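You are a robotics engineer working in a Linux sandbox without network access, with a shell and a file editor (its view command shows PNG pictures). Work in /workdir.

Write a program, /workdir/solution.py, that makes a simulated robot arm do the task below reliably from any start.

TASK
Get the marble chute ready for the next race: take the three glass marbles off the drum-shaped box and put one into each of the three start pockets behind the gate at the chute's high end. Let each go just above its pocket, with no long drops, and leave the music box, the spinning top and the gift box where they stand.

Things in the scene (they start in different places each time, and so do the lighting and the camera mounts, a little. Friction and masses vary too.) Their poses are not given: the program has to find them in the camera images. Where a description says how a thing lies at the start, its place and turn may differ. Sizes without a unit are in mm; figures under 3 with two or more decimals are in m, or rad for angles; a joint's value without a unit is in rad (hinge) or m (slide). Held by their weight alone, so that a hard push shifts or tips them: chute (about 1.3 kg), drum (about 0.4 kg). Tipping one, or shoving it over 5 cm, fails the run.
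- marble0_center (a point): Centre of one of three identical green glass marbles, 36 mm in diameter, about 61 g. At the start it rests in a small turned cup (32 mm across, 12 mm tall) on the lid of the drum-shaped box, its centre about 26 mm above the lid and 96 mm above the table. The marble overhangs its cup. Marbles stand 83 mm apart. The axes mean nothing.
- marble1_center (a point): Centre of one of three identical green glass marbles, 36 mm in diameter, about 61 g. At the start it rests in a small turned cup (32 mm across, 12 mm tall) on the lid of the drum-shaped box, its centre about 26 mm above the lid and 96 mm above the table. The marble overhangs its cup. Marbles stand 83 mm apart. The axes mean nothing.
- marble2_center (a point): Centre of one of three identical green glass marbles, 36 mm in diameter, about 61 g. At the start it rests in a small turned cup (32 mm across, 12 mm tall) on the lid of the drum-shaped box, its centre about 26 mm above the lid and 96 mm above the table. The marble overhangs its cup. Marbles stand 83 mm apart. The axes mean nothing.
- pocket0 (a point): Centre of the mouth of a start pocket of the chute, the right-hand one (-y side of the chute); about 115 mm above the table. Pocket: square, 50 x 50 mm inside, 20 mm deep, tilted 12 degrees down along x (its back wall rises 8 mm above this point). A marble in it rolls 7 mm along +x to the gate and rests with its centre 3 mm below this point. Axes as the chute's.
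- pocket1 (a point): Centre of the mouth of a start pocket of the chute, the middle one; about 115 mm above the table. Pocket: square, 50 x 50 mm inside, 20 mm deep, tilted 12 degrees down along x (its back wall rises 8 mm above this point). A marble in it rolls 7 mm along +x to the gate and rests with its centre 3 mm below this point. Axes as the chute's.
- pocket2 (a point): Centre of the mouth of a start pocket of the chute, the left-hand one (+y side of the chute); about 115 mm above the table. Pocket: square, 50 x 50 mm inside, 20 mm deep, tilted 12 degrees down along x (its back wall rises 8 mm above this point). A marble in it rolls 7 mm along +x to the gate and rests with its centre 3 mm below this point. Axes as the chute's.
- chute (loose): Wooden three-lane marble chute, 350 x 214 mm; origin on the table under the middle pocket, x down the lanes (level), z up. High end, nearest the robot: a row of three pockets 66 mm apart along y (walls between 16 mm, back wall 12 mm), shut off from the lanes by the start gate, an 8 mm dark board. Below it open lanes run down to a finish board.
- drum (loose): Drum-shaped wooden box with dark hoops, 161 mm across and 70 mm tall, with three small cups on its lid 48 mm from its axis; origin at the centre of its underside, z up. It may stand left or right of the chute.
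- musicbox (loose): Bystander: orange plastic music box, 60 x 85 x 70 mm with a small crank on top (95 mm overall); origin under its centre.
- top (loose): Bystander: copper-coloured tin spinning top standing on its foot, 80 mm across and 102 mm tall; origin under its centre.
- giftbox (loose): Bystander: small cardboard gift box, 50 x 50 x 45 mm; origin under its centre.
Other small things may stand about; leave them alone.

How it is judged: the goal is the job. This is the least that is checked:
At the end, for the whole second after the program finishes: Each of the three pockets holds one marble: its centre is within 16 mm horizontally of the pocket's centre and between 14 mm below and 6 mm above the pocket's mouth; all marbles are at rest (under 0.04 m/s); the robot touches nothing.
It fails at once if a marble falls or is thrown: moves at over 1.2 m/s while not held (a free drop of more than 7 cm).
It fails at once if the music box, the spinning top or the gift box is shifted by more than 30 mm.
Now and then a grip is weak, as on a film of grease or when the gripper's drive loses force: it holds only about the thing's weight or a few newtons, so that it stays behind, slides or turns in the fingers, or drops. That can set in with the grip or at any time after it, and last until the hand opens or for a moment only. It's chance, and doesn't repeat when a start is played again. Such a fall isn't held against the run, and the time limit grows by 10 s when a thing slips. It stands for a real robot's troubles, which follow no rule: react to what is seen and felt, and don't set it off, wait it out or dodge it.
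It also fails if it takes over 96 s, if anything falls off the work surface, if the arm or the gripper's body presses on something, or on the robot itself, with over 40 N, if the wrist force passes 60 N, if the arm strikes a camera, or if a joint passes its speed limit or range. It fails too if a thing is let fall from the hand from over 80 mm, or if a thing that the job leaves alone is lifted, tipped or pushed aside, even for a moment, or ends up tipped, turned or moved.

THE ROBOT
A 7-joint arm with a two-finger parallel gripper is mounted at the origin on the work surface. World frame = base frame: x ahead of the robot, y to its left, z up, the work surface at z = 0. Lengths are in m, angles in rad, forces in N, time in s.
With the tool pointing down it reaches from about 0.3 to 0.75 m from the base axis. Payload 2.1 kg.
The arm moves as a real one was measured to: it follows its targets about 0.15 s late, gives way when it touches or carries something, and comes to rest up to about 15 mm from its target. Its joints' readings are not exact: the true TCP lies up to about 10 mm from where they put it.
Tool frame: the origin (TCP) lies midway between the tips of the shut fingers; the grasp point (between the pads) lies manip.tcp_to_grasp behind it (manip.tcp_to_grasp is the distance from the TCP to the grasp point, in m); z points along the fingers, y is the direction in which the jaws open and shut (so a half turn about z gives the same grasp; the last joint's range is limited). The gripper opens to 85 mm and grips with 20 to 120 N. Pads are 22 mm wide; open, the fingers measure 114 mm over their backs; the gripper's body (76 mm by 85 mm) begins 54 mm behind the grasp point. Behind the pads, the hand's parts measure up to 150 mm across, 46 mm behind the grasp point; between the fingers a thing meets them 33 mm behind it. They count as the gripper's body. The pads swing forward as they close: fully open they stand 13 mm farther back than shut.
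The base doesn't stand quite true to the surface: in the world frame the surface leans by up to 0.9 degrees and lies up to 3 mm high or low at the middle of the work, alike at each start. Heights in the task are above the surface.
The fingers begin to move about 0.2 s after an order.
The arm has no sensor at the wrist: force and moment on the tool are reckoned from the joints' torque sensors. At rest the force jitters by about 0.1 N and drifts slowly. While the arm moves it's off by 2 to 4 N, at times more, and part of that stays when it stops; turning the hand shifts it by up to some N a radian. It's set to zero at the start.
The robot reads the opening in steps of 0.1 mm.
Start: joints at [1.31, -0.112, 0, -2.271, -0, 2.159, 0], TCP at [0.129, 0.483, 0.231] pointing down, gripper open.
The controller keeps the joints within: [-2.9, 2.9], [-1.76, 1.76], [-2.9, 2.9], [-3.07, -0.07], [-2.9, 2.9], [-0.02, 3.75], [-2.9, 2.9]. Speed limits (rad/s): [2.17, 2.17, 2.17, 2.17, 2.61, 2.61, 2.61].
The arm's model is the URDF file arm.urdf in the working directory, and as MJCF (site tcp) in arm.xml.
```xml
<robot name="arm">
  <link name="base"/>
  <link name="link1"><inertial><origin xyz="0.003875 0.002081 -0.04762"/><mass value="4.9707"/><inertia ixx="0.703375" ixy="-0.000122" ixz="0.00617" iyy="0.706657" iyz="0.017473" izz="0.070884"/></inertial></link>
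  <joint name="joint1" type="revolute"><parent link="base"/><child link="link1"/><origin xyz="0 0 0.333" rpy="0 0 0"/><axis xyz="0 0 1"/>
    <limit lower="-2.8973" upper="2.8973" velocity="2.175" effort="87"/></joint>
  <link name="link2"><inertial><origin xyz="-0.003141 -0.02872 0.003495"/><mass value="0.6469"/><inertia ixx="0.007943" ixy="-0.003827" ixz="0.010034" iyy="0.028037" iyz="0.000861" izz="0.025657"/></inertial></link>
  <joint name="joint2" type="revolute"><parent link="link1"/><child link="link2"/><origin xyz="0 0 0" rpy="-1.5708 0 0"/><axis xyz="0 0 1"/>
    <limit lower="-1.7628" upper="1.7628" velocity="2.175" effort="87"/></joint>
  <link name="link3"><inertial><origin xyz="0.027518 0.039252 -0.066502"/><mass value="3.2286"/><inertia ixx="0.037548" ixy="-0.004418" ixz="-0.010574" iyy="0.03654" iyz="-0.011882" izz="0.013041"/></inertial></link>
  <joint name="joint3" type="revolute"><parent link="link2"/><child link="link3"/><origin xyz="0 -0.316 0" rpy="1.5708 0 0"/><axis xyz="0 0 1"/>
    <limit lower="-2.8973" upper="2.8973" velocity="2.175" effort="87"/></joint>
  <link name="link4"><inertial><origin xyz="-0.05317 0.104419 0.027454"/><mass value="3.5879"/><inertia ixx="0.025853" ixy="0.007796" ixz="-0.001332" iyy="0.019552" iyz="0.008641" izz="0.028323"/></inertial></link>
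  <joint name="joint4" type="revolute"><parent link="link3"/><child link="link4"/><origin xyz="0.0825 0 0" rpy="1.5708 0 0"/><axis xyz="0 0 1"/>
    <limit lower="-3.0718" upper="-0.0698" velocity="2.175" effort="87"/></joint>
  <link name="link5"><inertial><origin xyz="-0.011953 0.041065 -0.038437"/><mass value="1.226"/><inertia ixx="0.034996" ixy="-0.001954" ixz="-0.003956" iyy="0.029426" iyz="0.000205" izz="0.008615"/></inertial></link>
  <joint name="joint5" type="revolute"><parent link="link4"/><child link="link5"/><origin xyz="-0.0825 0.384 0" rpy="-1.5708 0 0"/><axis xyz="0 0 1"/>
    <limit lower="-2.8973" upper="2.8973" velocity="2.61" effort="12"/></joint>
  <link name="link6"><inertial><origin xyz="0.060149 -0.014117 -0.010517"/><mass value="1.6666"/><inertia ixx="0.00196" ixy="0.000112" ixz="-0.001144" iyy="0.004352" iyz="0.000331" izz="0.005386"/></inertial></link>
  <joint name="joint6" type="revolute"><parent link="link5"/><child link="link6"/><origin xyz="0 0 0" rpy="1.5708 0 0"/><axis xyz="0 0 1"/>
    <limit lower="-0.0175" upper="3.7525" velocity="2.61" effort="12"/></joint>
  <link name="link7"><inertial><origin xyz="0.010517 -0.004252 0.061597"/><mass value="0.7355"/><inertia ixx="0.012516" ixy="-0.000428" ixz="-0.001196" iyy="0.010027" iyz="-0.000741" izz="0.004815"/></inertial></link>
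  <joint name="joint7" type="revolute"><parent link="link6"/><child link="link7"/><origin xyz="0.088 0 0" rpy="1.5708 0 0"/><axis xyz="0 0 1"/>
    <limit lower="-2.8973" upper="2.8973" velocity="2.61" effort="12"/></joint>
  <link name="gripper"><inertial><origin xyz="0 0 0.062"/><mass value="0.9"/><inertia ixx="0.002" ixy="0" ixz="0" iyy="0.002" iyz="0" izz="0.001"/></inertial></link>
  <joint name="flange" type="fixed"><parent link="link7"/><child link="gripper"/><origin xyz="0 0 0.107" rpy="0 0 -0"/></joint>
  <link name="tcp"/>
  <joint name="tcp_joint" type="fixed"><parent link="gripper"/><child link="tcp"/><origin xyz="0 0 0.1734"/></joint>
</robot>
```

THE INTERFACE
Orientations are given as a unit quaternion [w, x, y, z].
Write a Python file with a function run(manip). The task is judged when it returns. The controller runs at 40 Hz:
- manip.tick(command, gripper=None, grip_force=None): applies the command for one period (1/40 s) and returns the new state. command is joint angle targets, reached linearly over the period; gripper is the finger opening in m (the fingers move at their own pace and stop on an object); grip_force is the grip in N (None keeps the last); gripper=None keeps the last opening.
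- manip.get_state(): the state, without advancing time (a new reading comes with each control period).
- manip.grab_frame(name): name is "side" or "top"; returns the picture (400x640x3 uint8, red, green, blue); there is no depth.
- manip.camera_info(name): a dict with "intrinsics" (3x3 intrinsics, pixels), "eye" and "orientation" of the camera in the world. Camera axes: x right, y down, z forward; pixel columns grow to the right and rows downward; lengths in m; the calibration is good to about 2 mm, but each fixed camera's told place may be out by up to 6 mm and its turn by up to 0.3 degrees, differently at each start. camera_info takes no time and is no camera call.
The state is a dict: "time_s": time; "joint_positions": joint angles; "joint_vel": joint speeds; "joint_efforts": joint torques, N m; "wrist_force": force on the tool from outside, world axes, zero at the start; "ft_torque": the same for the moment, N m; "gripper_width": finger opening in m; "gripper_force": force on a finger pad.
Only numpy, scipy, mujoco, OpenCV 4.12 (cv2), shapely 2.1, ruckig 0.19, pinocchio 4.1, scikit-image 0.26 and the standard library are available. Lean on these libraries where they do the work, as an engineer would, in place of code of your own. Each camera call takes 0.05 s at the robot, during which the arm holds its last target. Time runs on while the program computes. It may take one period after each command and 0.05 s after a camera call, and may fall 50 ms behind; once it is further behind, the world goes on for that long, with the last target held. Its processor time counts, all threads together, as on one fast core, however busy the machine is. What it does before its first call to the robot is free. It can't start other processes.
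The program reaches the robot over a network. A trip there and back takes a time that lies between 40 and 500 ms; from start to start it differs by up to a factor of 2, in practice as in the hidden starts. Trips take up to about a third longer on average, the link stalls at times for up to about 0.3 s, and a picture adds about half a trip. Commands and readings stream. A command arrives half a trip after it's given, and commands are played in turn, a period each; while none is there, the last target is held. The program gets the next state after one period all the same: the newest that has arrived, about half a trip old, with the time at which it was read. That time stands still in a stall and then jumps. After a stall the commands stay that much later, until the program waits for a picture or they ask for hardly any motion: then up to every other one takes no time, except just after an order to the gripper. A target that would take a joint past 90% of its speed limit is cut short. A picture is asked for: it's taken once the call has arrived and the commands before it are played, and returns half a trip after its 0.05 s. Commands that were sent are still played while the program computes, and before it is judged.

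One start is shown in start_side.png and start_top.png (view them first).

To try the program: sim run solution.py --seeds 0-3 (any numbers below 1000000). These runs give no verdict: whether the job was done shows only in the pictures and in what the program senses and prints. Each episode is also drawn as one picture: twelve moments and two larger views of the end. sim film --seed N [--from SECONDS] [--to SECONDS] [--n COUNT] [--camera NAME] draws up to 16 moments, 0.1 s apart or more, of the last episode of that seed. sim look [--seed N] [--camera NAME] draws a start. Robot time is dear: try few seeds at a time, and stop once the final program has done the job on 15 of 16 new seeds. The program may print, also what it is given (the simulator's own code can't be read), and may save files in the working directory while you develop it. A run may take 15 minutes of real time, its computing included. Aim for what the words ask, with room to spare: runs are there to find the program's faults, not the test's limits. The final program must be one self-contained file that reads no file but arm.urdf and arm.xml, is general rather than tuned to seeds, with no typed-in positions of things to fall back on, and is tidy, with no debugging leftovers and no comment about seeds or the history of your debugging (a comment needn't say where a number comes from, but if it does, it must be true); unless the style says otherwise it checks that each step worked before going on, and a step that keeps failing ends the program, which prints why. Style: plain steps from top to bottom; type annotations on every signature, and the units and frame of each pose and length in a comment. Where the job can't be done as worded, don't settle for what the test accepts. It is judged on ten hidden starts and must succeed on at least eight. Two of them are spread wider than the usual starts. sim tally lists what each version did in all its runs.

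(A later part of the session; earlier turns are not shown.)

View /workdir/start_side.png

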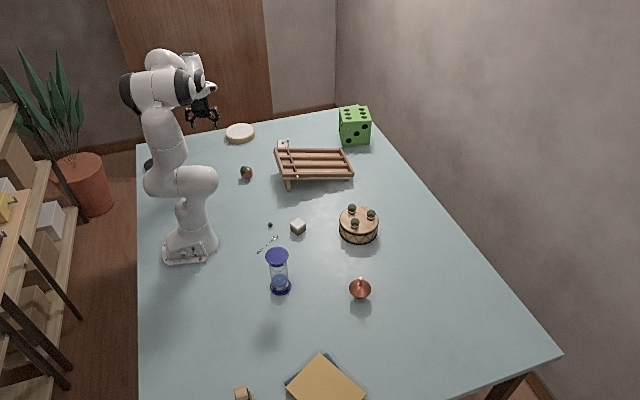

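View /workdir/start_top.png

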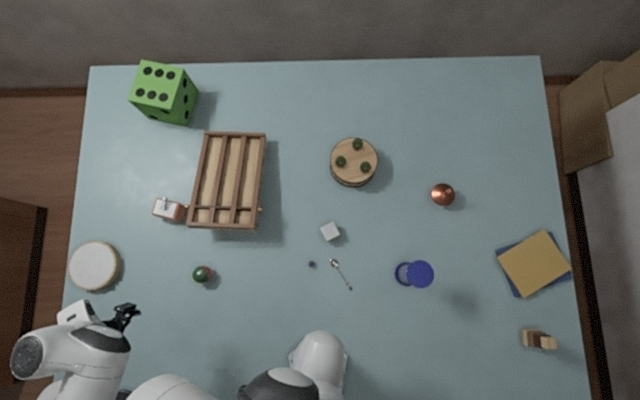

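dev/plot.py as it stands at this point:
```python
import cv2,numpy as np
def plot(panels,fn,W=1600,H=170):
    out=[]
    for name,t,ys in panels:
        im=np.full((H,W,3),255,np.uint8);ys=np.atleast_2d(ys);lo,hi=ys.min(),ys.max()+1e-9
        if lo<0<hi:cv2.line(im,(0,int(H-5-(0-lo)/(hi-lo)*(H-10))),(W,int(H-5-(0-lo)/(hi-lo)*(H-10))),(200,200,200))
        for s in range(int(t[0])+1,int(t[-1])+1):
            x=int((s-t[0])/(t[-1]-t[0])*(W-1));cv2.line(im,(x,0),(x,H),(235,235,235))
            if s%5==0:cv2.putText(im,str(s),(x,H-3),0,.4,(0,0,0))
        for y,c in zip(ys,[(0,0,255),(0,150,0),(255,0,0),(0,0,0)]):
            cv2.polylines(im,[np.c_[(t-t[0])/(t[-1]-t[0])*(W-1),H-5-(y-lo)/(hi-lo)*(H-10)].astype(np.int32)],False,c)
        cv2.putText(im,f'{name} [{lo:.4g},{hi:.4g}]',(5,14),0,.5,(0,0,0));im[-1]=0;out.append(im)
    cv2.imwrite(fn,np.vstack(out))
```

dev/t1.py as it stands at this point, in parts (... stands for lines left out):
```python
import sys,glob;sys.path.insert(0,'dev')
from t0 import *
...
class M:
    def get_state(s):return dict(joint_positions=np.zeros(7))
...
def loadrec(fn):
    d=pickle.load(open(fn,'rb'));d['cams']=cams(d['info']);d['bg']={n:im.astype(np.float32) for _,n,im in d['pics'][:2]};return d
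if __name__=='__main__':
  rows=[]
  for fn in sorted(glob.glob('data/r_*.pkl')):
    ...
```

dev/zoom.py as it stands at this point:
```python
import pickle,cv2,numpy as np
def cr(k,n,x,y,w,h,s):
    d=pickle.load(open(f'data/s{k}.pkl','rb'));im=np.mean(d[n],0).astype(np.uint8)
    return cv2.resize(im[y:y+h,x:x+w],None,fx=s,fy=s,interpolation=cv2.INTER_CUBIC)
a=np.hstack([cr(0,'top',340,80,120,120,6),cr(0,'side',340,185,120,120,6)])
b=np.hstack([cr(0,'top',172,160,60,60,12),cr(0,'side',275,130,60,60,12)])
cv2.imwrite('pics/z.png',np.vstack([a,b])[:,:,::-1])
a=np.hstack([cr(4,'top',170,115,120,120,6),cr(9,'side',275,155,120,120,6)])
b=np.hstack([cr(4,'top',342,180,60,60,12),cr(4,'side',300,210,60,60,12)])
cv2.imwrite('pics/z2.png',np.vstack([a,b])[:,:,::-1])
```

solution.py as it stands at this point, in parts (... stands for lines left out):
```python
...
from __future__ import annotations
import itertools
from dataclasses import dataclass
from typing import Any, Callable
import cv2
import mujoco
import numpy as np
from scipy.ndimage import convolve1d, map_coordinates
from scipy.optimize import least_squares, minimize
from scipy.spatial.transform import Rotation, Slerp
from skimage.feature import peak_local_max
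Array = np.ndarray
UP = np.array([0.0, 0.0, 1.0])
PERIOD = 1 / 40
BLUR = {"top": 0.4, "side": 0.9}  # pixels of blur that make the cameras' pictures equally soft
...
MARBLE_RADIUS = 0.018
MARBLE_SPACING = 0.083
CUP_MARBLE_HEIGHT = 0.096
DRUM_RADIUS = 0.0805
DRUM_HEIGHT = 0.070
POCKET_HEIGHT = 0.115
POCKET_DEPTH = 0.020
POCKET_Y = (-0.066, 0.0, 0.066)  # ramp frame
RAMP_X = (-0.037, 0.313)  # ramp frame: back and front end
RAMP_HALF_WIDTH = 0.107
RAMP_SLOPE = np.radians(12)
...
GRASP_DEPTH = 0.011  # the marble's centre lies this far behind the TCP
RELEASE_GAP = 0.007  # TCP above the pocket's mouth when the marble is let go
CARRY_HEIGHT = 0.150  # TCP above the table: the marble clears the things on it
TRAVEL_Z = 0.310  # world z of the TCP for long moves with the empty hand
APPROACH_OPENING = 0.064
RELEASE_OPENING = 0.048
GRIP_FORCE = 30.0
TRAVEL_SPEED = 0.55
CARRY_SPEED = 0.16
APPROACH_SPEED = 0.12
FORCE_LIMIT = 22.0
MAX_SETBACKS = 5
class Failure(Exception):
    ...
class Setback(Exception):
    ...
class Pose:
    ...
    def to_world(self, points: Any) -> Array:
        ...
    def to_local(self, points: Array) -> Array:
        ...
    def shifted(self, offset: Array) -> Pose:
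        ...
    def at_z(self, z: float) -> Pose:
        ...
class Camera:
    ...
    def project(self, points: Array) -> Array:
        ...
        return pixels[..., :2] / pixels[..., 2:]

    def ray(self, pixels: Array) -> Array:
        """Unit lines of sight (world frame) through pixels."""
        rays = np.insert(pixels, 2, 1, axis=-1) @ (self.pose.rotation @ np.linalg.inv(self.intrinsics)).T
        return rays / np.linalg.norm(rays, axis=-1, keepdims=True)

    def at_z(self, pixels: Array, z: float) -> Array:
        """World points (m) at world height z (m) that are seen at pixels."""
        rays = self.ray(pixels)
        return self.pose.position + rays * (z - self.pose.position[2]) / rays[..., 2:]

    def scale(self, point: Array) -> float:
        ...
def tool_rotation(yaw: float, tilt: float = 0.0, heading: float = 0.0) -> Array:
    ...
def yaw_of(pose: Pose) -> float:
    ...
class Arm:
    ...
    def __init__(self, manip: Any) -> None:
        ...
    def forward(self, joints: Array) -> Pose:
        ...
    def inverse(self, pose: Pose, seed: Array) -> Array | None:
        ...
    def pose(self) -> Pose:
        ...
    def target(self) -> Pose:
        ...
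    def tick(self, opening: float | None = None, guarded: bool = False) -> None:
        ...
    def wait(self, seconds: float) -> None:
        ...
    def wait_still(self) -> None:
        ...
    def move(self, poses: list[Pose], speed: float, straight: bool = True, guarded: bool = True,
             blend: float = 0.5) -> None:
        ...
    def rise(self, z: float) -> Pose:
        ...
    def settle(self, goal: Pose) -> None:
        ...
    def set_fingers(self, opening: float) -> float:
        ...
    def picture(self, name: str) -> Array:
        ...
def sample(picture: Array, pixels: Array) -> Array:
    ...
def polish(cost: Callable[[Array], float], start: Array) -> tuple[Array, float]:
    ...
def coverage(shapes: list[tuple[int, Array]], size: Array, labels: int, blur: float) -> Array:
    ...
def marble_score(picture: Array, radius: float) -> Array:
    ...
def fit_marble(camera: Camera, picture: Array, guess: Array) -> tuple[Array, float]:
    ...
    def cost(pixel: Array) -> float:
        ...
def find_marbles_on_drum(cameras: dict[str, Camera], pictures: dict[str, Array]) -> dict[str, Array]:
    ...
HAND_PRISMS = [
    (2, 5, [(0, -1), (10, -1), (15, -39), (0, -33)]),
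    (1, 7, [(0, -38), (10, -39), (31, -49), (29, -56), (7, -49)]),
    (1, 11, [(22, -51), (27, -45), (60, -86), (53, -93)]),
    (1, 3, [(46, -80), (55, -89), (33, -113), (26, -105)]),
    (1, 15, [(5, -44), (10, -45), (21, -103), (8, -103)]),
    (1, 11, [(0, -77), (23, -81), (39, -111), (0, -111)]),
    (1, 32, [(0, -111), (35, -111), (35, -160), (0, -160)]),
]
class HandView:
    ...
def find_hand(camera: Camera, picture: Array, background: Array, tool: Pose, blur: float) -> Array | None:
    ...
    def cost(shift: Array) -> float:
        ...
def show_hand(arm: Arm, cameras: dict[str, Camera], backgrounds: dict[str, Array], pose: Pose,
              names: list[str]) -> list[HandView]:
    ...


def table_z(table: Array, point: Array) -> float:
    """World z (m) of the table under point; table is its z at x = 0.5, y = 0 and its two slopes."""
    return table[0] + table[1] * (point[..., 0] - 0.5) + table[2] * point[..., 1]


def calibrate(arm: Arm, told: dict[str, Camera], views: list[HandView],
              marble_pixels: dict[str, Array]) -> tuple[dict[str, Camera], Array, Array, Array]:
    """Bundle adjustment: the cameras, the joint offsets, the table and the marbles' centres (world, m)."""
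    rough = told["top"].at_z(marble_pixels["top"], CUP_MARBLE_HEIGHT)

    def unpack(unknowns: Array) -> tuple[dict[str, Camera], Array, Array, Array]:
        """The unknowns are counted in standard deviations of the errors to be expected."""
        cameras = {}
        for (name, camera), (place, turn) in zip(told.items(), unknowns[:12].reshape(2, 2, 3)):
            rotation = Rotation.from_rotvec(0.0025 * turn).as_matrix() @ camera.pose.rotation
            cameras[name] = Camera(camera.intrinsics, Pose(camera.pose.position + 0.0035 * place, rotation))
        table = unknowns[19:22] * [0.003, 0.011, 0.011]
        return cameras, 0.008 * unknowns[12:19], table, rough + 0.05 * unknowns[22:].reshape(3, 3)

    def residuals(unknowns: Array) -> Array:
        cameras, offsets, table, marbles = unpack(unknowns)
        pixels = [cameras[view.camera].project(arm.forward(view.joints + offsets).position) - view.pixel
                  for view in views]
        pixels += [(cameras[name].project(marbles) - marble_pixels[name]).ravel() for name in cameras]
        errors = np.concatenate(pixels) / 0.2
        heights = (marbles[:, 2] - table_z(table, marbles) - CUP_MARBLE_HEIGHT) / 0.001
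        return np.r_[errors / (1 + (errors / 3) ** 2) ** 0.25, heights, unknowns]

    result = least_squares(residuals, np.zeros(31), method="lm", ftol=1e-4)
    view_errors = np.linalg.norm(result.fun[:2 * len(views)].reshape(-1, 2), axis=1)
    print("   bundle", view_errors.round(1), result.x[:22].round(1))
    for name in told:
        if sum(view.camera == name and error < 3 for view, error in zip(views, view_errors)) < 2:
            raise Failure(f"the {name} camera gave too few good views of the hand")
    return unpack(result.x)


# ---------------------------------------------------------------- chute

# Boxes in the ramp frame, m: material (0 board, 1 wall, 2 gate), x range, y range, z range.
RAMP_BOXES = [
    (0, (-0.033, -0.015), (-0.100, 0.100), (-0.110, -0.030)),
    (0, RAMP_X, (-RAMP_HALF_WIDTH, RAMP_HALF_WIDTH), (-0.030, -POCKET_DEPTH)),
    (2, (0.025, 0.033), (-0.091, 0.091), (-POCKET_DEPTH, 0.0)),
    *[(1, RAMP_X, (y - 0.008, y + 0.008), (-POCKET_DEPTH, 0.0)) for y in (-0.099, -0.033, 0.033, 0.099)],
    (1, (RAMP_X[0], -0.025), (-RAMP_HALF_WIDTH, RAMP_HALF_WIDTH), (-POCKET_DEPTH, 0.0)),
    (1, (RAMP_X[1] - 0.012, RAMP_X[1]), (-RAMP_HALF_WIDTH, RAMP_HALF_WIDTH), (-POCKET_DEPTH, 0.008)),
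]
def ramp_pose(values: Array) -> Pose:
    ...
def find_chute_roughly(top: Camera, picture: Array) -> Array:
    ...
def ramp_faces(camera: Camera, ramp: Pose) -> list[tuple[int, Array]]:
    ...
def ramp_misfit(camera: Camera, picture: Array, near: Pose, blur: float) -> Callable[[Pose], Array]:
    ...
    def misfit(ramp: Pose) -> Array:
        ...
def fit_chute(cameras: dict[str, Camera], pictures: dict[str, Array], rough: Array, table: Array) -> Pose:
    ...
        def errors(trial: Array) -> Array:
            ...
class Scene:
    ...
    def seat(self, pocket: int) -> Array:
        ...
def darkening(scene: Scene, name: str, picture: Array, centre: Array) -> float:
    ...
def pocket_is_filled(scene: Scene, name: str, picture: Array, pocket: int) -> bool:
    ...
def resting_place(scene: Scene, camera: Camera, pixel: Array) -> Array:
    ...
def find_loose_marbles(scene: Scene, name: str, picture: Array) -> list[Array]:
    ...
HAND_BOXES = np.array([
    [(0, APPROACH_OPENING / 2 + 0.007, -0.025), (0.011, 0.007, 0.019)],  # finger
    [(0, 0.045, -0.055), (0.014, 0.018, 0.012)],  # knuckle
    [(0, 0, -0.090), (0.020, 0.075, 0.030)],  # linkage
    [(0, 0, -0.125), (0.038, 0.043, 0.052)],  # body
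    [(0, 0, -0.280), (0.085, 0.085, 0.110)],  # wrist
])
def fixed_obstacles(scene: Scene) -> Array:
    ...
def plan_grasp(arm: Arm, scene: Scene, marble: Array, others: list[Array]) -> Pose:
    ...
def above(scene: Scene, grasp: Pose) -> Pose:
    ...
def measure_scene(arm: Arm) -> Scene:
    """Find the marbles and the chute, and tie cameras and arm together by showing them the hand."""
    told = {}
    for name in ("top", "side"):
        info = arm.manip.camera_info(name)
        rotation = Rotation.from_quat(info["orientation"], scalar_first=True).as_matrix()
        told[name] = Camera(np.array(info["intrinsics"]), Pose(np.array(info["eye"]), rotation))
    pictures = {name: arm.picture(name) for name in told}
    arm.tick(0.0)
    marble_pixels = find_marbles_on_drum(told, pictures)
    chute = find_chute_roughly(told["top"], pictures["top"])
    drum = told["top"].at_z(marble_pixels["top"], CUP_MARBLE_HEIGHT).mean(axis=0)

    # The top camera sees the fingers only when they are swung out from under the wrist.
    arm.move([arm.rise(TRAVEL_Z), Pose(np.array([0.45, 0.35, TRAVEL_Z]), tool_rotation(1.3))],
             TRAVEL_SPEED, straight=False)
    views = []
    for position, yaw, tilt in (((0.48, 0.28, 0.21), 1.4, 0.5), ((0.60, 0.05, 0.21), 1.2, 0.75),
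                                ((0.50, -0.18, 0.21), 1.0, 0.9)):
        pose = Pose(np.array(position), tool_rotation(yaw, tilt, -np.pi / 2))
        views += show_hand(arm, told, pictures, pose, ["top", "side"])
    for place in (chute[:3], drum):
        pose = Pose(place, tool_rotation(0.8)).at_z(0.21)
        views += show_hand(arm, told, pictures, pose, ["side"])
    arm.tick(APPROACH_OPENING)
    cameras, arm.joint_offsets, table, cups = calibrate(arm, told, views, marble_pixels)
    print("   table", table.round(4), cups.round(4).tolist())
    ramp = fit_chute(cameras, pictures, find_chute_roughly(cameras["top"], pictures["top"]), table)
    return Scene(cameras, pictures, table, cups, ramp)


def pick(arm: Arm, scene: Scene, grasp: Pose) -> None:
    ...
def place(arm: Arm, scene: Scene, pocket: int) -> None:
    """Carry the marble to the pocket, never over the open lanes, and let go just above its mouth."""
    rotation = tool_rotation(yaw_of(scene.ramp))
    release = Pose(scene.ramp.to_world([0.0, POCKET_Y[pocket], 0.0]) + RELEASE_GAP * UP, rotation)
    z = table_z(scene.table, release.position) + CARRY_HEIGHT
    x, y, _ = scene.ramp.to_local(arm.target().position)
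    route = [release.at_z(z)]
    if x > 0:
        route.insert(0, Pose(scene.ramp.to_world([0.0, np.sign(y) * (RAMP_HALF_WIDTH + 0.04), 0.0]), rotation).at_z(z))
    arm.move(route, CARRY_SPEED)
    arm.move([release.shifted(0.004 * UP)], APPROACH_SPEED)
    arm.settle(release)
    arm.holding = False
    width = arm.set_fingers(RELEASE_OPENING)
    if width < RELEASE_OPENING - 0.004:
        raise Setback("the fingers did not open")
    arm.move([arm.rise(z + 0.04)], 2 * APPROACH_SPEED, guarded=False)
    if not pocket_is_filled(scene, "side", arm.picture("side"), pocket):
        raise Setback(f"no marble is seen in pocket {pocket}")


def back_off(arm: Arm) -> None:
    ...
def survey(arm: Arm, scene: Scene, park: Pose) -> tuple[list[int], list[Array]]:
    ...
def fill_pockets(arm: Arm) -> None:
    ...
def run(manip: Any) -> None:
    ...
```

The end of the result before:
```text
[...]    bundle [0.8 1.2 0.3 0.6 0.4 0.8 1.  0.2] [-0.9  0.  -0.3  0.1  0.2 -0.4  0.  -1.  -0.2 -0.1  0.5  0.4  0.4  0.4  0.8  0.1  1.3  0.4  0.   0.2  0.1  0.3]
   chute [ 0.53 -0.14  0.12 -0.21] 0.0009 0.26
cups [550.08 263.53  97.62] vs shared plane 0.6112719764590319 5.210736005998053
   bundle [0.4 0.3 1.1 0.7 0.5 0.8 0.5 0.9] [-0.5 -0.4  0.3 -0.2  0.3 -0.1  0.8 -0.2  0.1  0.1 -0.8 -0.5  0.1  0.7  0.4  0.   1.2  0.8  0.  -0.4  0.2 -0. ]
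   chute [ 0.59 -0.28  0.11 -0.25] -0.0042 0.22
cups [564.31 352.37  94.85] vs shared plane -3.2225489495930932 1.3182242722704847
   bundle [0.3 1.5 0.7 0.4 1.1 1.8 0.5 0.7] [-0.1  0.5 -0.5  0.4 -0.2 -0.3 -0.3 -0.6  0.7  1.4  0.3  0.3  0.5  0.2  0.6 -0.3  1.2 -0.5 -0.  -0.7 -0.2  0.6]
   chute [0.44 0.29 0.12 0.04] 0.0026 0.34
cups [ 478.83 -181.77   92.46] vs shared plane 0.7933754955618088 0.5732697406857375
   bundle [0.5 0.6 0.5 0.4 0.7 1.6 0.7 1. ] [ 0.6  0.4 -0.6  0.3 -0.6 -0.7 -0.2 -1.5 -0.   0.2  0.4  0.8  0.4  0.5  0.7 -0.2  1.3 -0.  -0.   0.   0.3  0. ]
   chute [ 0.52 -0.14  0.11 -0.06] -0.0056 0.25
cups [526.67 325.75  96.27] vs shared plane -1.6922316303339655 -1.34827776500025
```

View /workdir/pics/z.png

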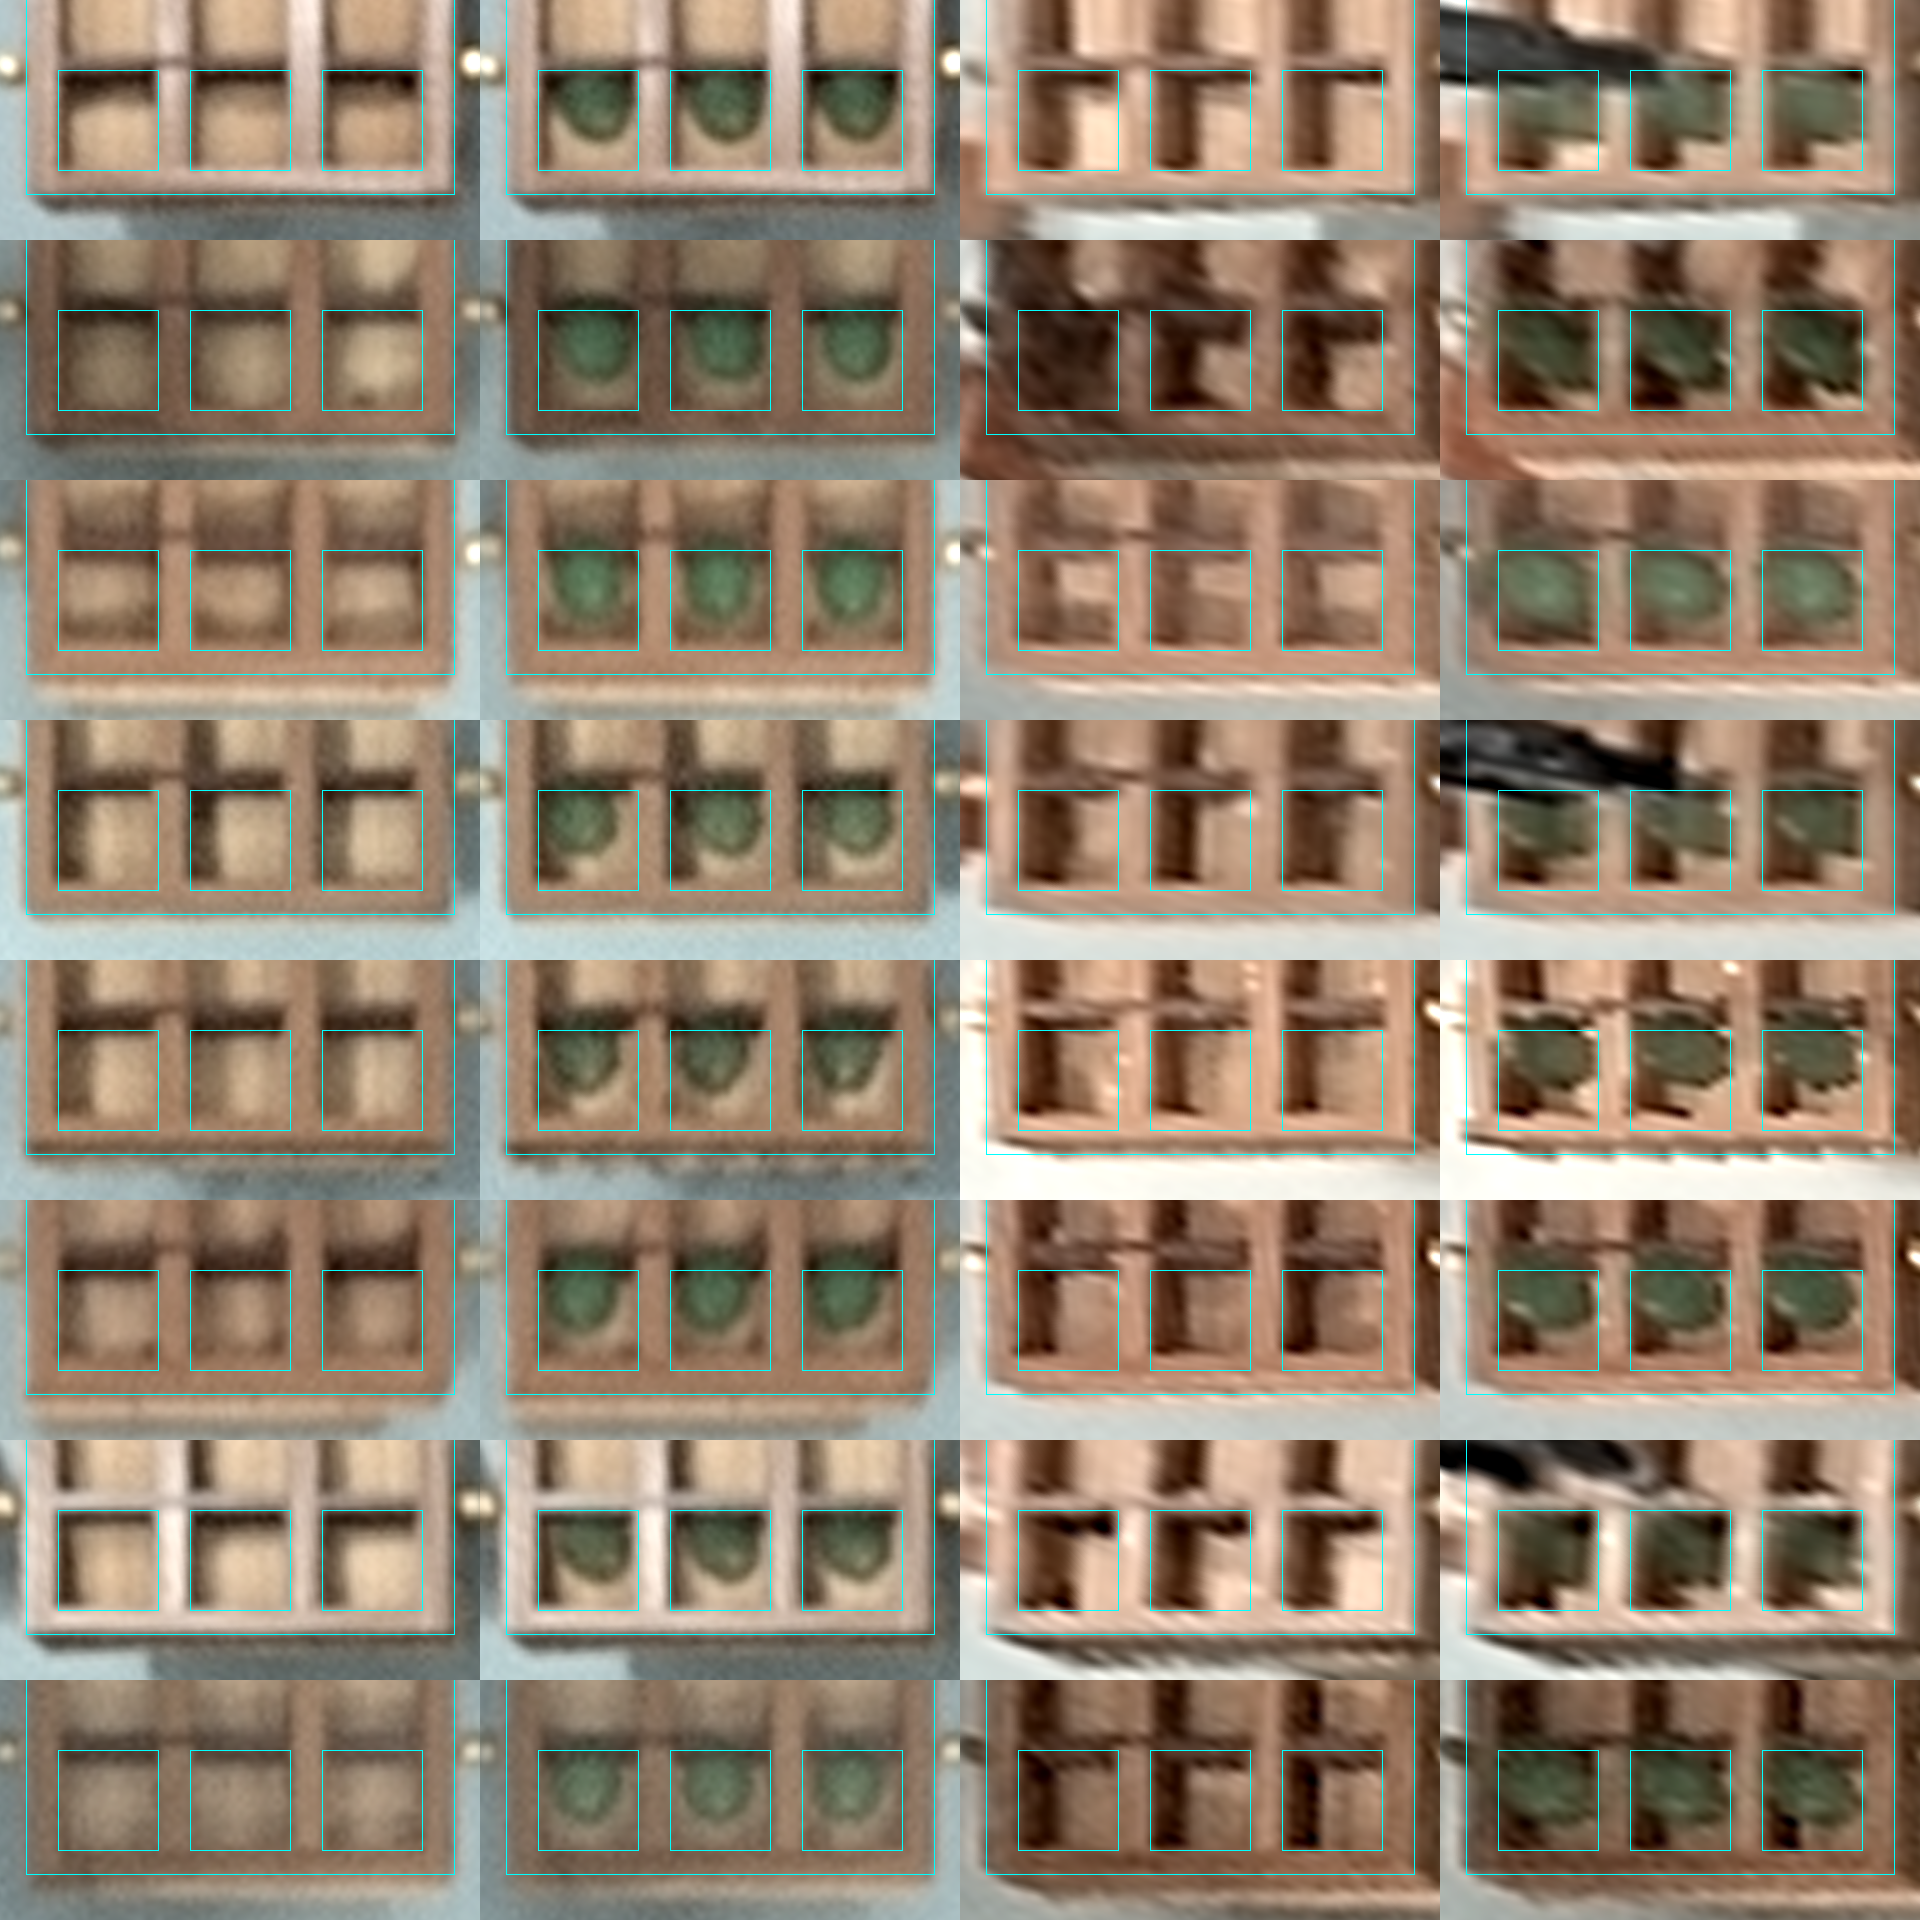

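```bash
cd /workdir; python - <<'E'
s=open('solution.py').read()
a=s.index("def calibrate(");b=s.index("# ---------------------------------------------------------------- chute")
s=s[:a]+'''def calibrate(arm: Arm, told: dict[str, Camera], views: list[HandView], marks: dict[str, Array],
              heights: Array) -> tuple[dict[str, Camera], Array, Array, Array]:
    """Bundle adjustment of views of the hand and of marks, the pixels of points at heights (m) above the table.

    Returns the cameras, the joint offsets, the table and the marked points (world, m).
    """
    rough = told["top"].at_z(marks["top"], heights[:, None])

    def unpack(unknowns: Array) -> tuple[dict[str, Camera], Array, Array, Array]:
        """The unknowns are counted in standard deviations of the errors to be expected."""
        cameras = {}
        for (name, camera), (place, turn) in zip(told.items(), unknowns[:12].reshape(2, 2, 3)):
            rotation = Rotation.from_rotvec(0.0025 * turn).as_matrix() @ camera.pose.rotation
            cameras[name] = Camera(camera.intrinsics, Pose(camera.pose.position + 0.0035 * place, rotation))
        table = unknowns[19:22] * [0.003, 0.011, 0.011]
        return cameras, 0.008 * unknowns[12:19], table, rough + 0.05 * unknowns[22:].reshape(-1, 3)

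    def residuals(unknowns: Array) -> Array:
        cameras, offsets, table, points = unpack(unknowns)
        pixels = [cameras[view.camera].project(arm.forward(view.joints + offsets).position) - view.pixel
                  for view in views]
        pixels += [(cameras[name].project(points) - marks[name]).ravel() for name in cameras]
        errors = np.concatenate(pixels) / 0.2
        damped = errors / (1 + (errors / 3) ** 2) ** 0.25  # a false match has little pull
        return np.r_[damped, (points[:, 2] - table_z(table, points) - heights) / 0.001, unknowns]

    result = least_squares(residuals, np.zeros(22 + rough.size), method="lm", ftol=1e-4)
    view_errors = np.linalg.norm(result.fun[:2 * len(views)].reshape(-1, 2), axis=1)
    print("   bundle", view_errors.round(1), result.x[12:22].round(1))
    for name in told:
        if sum(view.camera == name and error < 4 for view, error in zip(views, view_errors)) < 2:
            raise Failure(f"the {name} camera gave too few good views of the hand")
    return unpack(result.x)


'''+s[b:]
a=s.index("    cameras, arm.joint_offsets, table, cups =");b=s.index("def pick(")
s=s[:a]+'''    heights = np.array([CUP_MARBLE_HEIGHT] * 3 + [POCKET_HEIGHT])
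    cameras, _, table, _ = calibrate(arm, told, views, marble_pixels, heights[:3])
    ramp = fit_chute(cameras, pictures, find_chute_roughly(cameras["top"], pictures["top"]), table)

    # The middle pocket, as a fourth mark, fixes the table's lean.
    marks = {name: np.vstack([marble_pixels[name], cameras[name].project(ramp.position)]) for name in told}
    cameras, arm.joint_offsets, table, points = calibrate(arm, told, views, marks, heights)
    print("   table", table.round(4), points.round(4).tolist())
    return Scene(cameras, pictures, table, points[:3], Pose(points[3], ramp.rotation))


'''+s[b:]
s=s.replace("def at_z(self, pixels: Array, z: float)","def at_z(self, pixels: Array, z: float | Array)").replace("arm.rise(z + 0.04)","arm.rise(z + 0.055)")
open('solution.py','w').write(s)
E
cat > dev/g.py <<'E'
import sys,glob,pickle,numpy as np;sys.path.insert(0,'dev')
from plot import plot
P=[]
for fn in (sys.argv[1:] or sorted(glob.glob('data/r_*.pkl'))):
    L=pickle.load(open(fn,'rb'))['log'];t=np.array([l[2]['time_s'] for l in L])
    P.append((fn,t,[[l[2]['gripper_width']*1e3 for l in L],[l[2]['gripper_force'] for l in L],[np.linalg.norm(l[2]['wrist_force']) for l in L]]))
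plot(P,'pics/z.png',H=130)
E
python dev/g.py
cat > dev/drop.py <<'E'
exec(open('/workdir/dev/rec.py').read())
# development only: open the fingers for a moment, DELAY seconds after the NTH grip, as a stand-in for a slip
import json
PLAN=json.load(open('/workdir/dev/drop.json'))
_tick=P.tick
def tick(s,c,g=None,f=None):
    if not hasattr(s,'n'):
        s.n=0;s.k=None;s.plan=PLAN.get(str(int(abs(s.m.camera_info('top')['eye'][0])*1e6)),PLAN['*'])
    if g==0.0 and len(s.log)>100:
        s.n+=1;s.k=0 if s.n==s.plan[0] else None
    if s.k is not None:
        s.k+=1
        if s.k==int(s.plan[1]*40):g=.040;print('DROP',s.log[-1][2]['time_s'])
        if s.k==int(s.plan[1]*40)+8:g=0.0;s.k=None
    return _tick(s,c,g,f)
P.tick=tick
E
echo '{"*":[1,3.2],"254116":[1,3.4],"236847":[1,1.3],"248336":[2,4.6],"261375":[2,2.3]}' > dev/drop.json; mkdir -p data/keep; cp data/r_*.pkl data/keep; sim run dev/drop.py --seeds 0-3 | grep -vE "settle|hand \[|bundle"
```

View /workdir/pics/z.png

```text
seed 0: ran (78.25 s, 1.04 s of it while the program computed)
  peaks (forces smoothed over 0.04 s; joint_speed as a share of its limit): {'wrist_N': 8.11, 'joint_speed': 0.54}
  printed:
       chute [ 0.5939 -0.276   0.11   -0.25  ] -0.0043 0.22
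       table [-0.0023  0.0006  0.0054] [[0.5323, 0.315, 0.0948], [0.6114, 0.343, 0.0959], [0.5492, 0.3988, 0.0962], [0.5938, -0.2761, 0.1111]]
       grip 18.6 0.0342 30.5
    DROP 21.075
    21.8 s: the marble slipped out of the fingers; looking again
       pocket 0 top greener 0.000 darker 0.00 2
       pocket 1 top greener 0.000 darker 0.00 0
       pocket 2 top greener 0.001 darker -0.00 0
       loose top [0.612 0.343 0.096] 0.61 0.138 0.01
       loose top [0.549 0.399 0.096] 0.61 0.137 0.02
       loose top [ 0.556 -0.039  0.016] 0.69 0.101 0.54
       pocket 0 top greener 0.001 darker 0.00 0
       pocket 1 top greener 0.000 darker 0.00 0
       pocket 2 top greener 0.000 darker 0.00 0
       loose top [0.612 0.343 0.096] 0.62 0.138 0.03
       loose top [0.549 0.398 0.096] 0.62 0.136 0.03
       loose top [ 0.556 -0.039  0.016] 0.69 0.099 0.53
       grip 33.3 0.0340 30.4
       pocket 0 side greener 0.153 darker 0.30 3
    40.9 s: pocket 0 is filled
       grip 48.2 0.0342 30.9
       pocket 1 side greener 0.136 darker 0.35 3
    57.3 s: pocket 1 is filled
       grip 64.7 0.0342 30.9
       pocket 2 side greener 0.129 darker 0.40 3
    73.7 s: pocket 2 is filled
       pocket 0 top greener 0.127 darker 0.47 3
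       pocket 1 top greener 0.126 darker 0.45 3
       pocket 2 top greener 0.122 darker 0.47 3
    Done: a marble is seen in each of the three pockets.
    rec 254116
seed 1: ran (72.19 s, 0.94 s of it while the program computed)
  peaks (forces smoothed over 0.04 s; joint_speed as a share of its limit): {'wrist_N': 5.38, 'joint_speed': 0.6}
  printed:
       chute [0.419  0.2448 0.1173 0.2231] 0.0035 0.33
       table [-0.0023 -0.0018  0.0139] [[0.4077, -0.1861, 0.0914], [0.4896, -0.196, 0.0906], [0.4579, -0.12, 0.0918], [0.4191, 0.2451, 0.1164]]
       grip 18.5 0.0340 31.3
    DROP 18.9167
    19.7 s: the marble slipped out of the fingers; looking again
       pocket 0 top greener 0.001 darker 0.15 2
       pocket 1 top greener -0.002 darker 0.15 0
       pocket 2 top greener 0.001 darker -0.02 4
       loose top [ 0.408 -0.186  0.091] 0.69 0.142 -0.02
       loose top [ 0.489 -0.196  0.091] 0.65 0.140 -0.01
       loose top [ 0.458 -0.12   0.092] 0.73 0.140 0.03
       pocket 0 top greener 0.001 darker 0.19 2
       pocket 1 top greener 0.000 darker 0.17 1
       pocket 2 top greener 0.001 darker -0.01 0
       loose top [ 0.408 -0.186  0.091] 0.70 0.141 -0.02
       loose top [ 0.458 -0.12   0.092] 0.74 0.141 0.02
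       loose top [ 0.49  -0.196  0.091] 0.65 0.140 -0.00
       grip 30.5 0.0340 31.3
       pocket 2 side greener 0.146 darker -0.21 3
    39.2 s: pocket 2 is filled
       grip 45.5 0.0340 31.0
       pocket 1 side greener 0.118 darker 0.39 2
    54.1 s: pocket 1 is filled
       grip 60.1 0.0340 30.9
       pocket 0 side greener 0.125 darker 0.38 2
    68.4 s: pocket 0 is filled
       pocket 0 top greener 0.137 darker 0.56 2
       pocket 1 top greener 0.144 darker 0.49 2
       pocket 2 top greener 0.146 darker 0.38 2
    Done: a marble is seen in each of the three pockets.
    rec 236847
seed 2: ran (65.41 s, 0.85 s of it while the program computed)
  peaks (forces smoothed over 0.04 s; joint_speed as a share of its limit): {'wrist_N': 7.22, 'joint_speed': 0.6}
  printed:
       chute [ 0.5263 -0.1399  0.1162 -0.2063] 0.001 0.26
       table [0.0011 0.0007 0.0016] [[0.5138, 0.2327, 0.0973], [0.5419, 0.3107, 0.0977], [0.5947, 0.2472, 0.0975], [0.5263, -0.1398, 0.1159]]
       grip 19.6 0.0342 30.8
       pocket 0 side greener 0.078 darker 0.36 3
    28.5 s: pocket 0 is filled
       grip 35.4 0.0340 31.4
    DROP 39.125
    40.1 s: the marble slipped out of the fingers; looking again
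       pocket 0 top greener 0.073 darker 0.48 3
       pocket 1 top greener 0.073 darker 0.50 2
       pocket 2 top greener 0.001 darker 0.00 3
       loose top [0.54  0.308 0.098] 0.63 0.094 0.01
       pocket 0 top greener 0.072 darker 0.48 3
       pocket 1 top greener 0.073 darker 0.47 2
       pocket 2 top greener 0.003 darker -0.00 2
       loose top [0.542 0.31  0.098] 0.64 0.088 0.02
       pocket 0 top greener 0.071 darker 0.48 3
       pocket 1 top greener 0.073 darker 0.49 2
       pocket 2 top greener 0.002 darker -0.00 3
       loose top [0.541 0.31  0.098] 0.63 0.091 -0.00
       grip 52.5 0.0340 30.8
       pocket 2 side greener 0.088 darker 0.34 3
    61.0 s: pocket 2 is filled
       pocket 0 top greener 0.073 darker 0.48 3
       pocket 1 top greener 0.074 darker 0.49 2
       pocket 2 top greener 0.073 darker 0.46 3
    Done: a marble is seen in each of the three pockets.
    rec 248336
seed 3: ran (73.51 s, 2.12 s of it while the program computed)
  peaks (forces smoothed over 0.04 s; joint_speed as a share of its limit): {'wrist_N': 5.61, 'joint_speed': 0.59}
  printed:
       chute [0.4366 0.2887 0.1174 0.0361] 0.0024 0.34
       table [-0.0017 -0.0031  0.0111] [[0.4652, -0.2273, 0.0918], [0.4463, -0.1467, 0.093], [0.5249, -0.1714, 0.0919], [0.4366, 0.2889, 0.1168]]
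       grip 18.3 0.0340 31.4
       pocket 2 side greener 0.093 darker 0.45 3
    27.2 s: pocket 2 is filled
       grip 33.4 0.0340 31.3
    DROP 34.9167
    35.7 s: the marble slipped out of the fingers; looking again
       pocket 0 top greener 0.000 darker 0.01 2
       pocket 1 top greener 0.000 darker 0.00 0
       pocket 2 top greener 0.093 darker 0.52 2
       loose top [ 0.466 -0.228  0.092] 0.72 0.105 -0.03
       pocket 0 top greener -0.000 darker 0.01 4
       pocket 1 top greener -0.000 darker -0.00 0
       pocket 2 top greener 0.090 darker 0.51 2
       loose top [ 0.466 -0.228  0.092] 0.72 0.107 -0.03
       grip 46.3 0.0340 31.0
       pocket 1 side greener 0.073 darker 0.49 2
    55.4 s: pocket 1 is filled
       pocket 0 top greener 0.001 darker 0.01 4
       pocket 1 top greener 0.092 darker 0.51 2
       pocket 2 top greener 0.090 darker 0.51 2
       pocket 0 top greener 0.000 darker 0.00 4
       pocket 1 top greener 0.091 darker 0.50 2
       pocket 2 top greener 0.094 darker 0.52 2
       pocket 0 top greener 0.001 darker 0.01 4
       pocket 1 top greener 0.094 darker 0.51 2
       pocket 2 top greener 0.092 darker 0.52 2
       pocket 0 top greener 0.000 darker 0.01 4
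       pocket 1 top greener 0.094 darker 0.51 2
       pocket 2 top greener 0.092 darker 0.51 2
       pocket 0 top greener 0.001 darker 0.01 3
       pocket 1 top greener 0.095 darker 0.51 2
       pocket 2 top greener 0.091 darker 0.52 2
       pocket 0 top greener -0.001 darker 0.01 0
       pocket 1 top greener 0.095 darker 0.51 2
       pocket 2 top greener 0.091 darker 0.52 2
       pocket 0 top greener -0.000 darker -0.00 4
       pocket 1 top greener 0.096 darker 0.51 2
       pocket 2 top greener 0.091 darker 0.51 2
       pocket 0 top greener -0.001 darker 0.01 4
       pocket 1 top greener 0.095 darker 0.50 2
       pocket 2 top greener 0.092 darker 0.51 2
       pocket 0 top greener -0.000 darker 0.00 0
       pocket 1 top greener 0.094 darker 0.51 2
       pocket 2 top greener 0.090 darker 0.52 2
       pocket 0 top greener -0.001 darker 0.01 3
       pocket 1 top greener 0.094 darker 0.51 2
       pocket 2 top greener 0.088 darker 0.51 2
       pocket 0 top greener -0.001 darker 0.01 0
       pocket 1 top greener 0.092 darker 0.51 2
       pocket 2 top greener 0.091 darker 0.52 2
       pocket 0 top greener 0.000 darker 0.00 0
       pocket 1 top greener 0.093 darker 0.51 2
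       pocket 2 top greener 0.091 darker 0.51 2
    Stopped: pockets [0] are empty, but no resting marble is in sight.
    rec 261375
seed 0 drawn, picture: /workdir/pics/film_26_0.png
seed 1 drawn, picture: /workdir/pics/film_26_1.png
seed 2 drawn, picture: /workdir/pics/film_26_2.png
seed 3 drawn, picture: /workdir/pics/film_26_3.png
4 run
```

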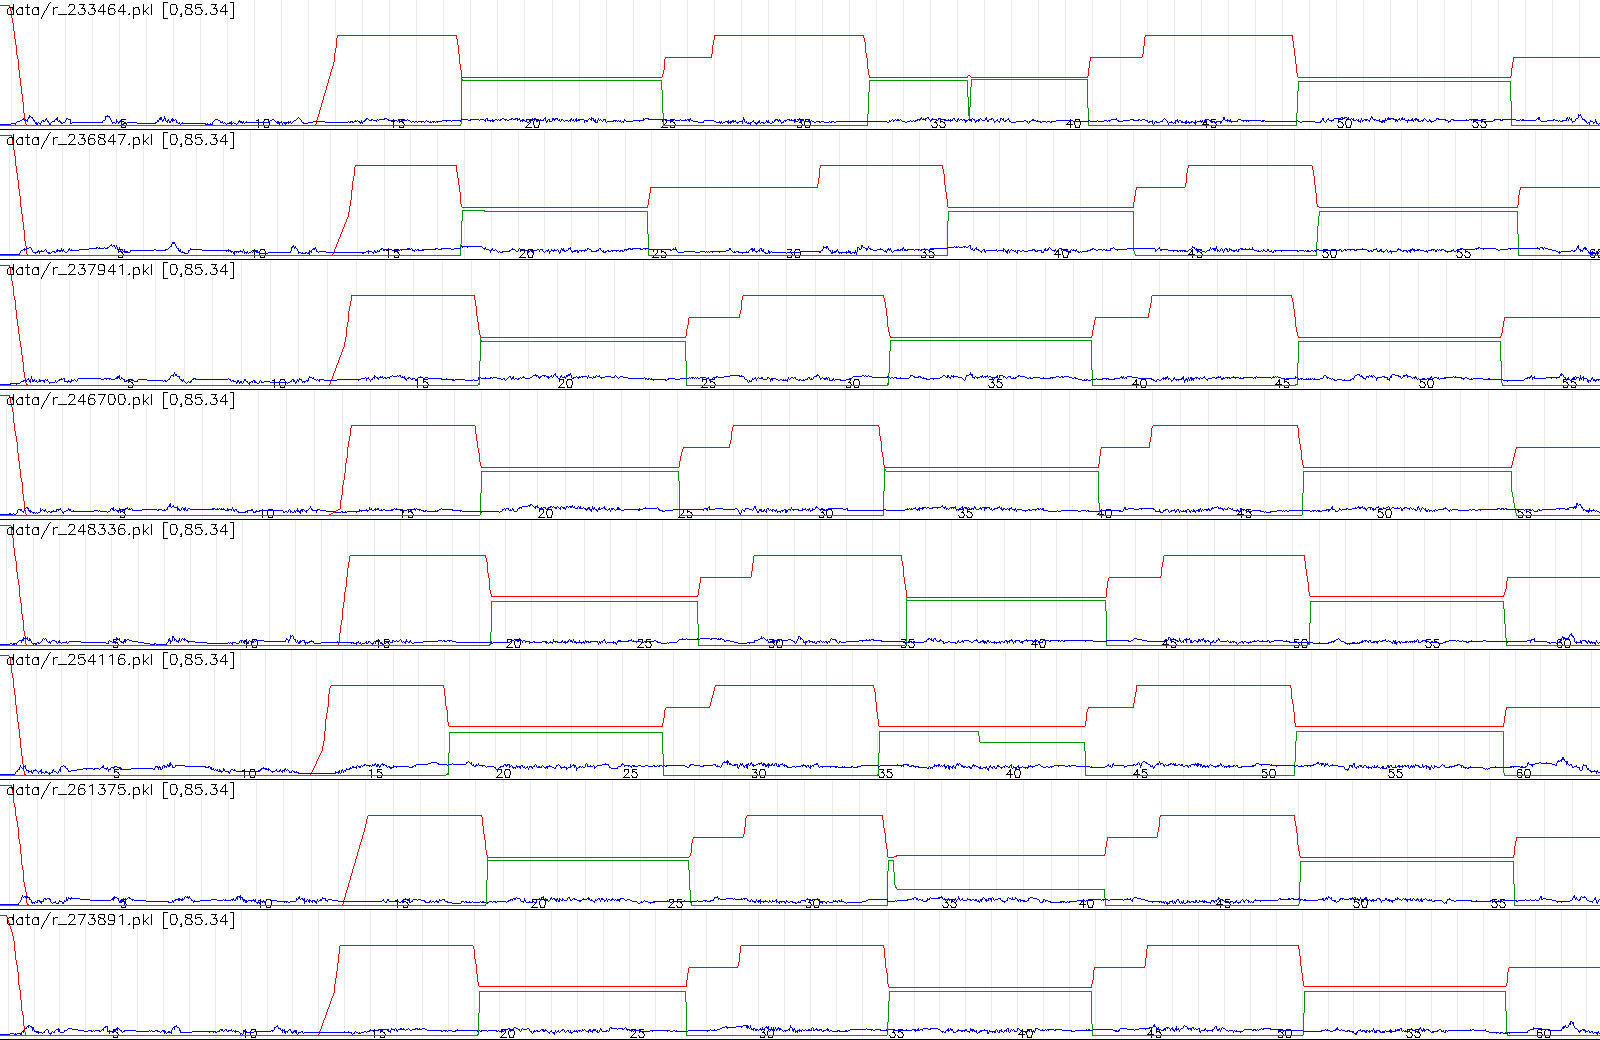

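```bash
cd /workdir; sim film --seed 3 --from 34.8 --to 39.3 --n 12 --camera side; ls -t pics | head -2
```

View /workdir/pics/film_26_3.png

```text
picture: /workdir/pics/part_0_3.png
part_0_3.png
film_26_3.png
```

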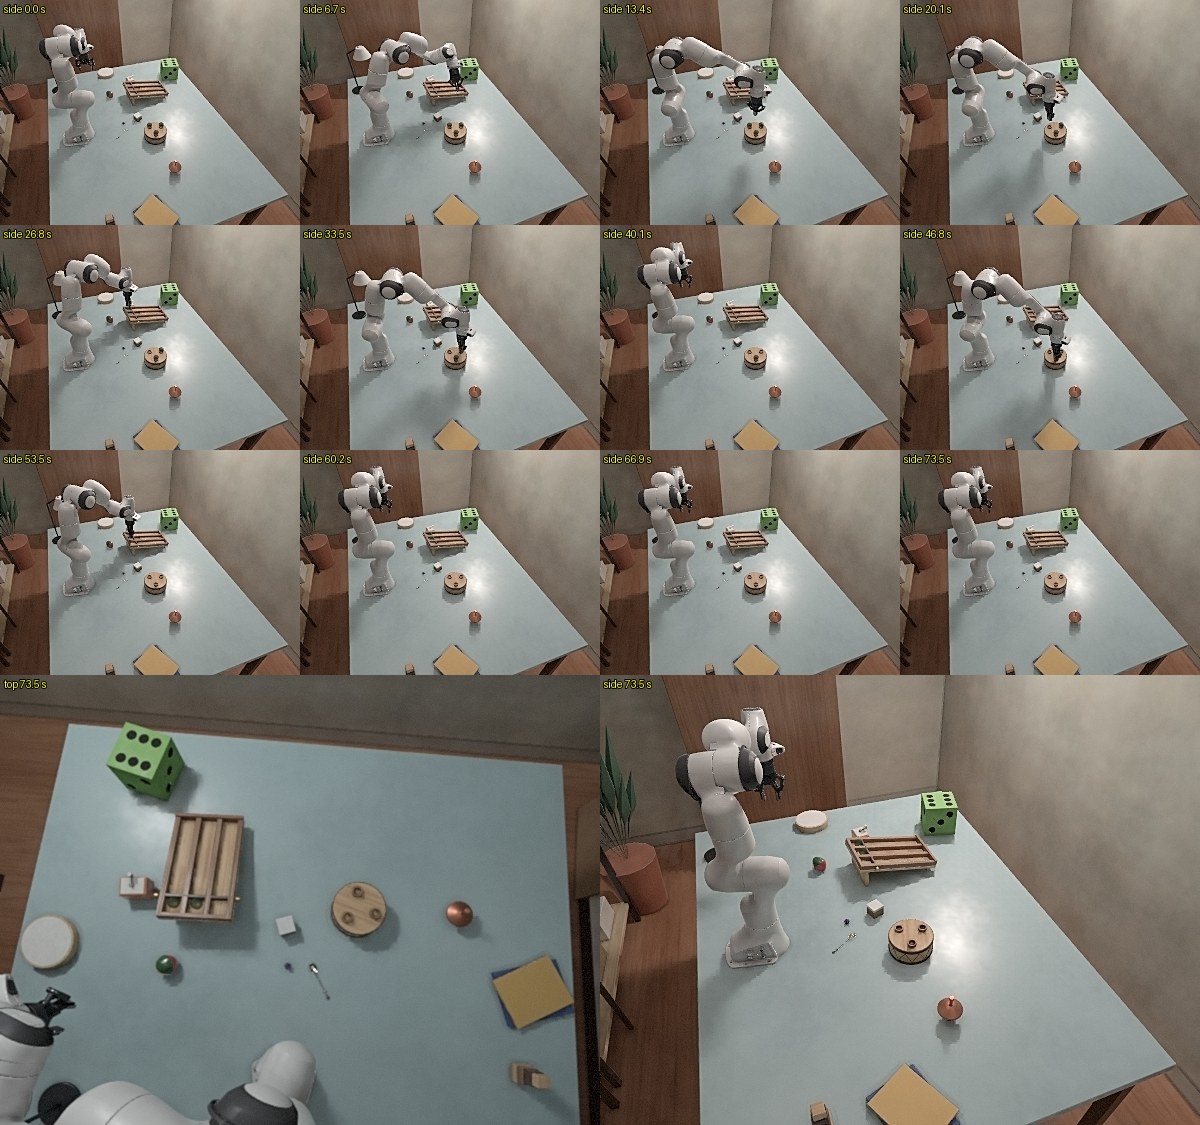

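View /workdir/pics/part_0_3.png

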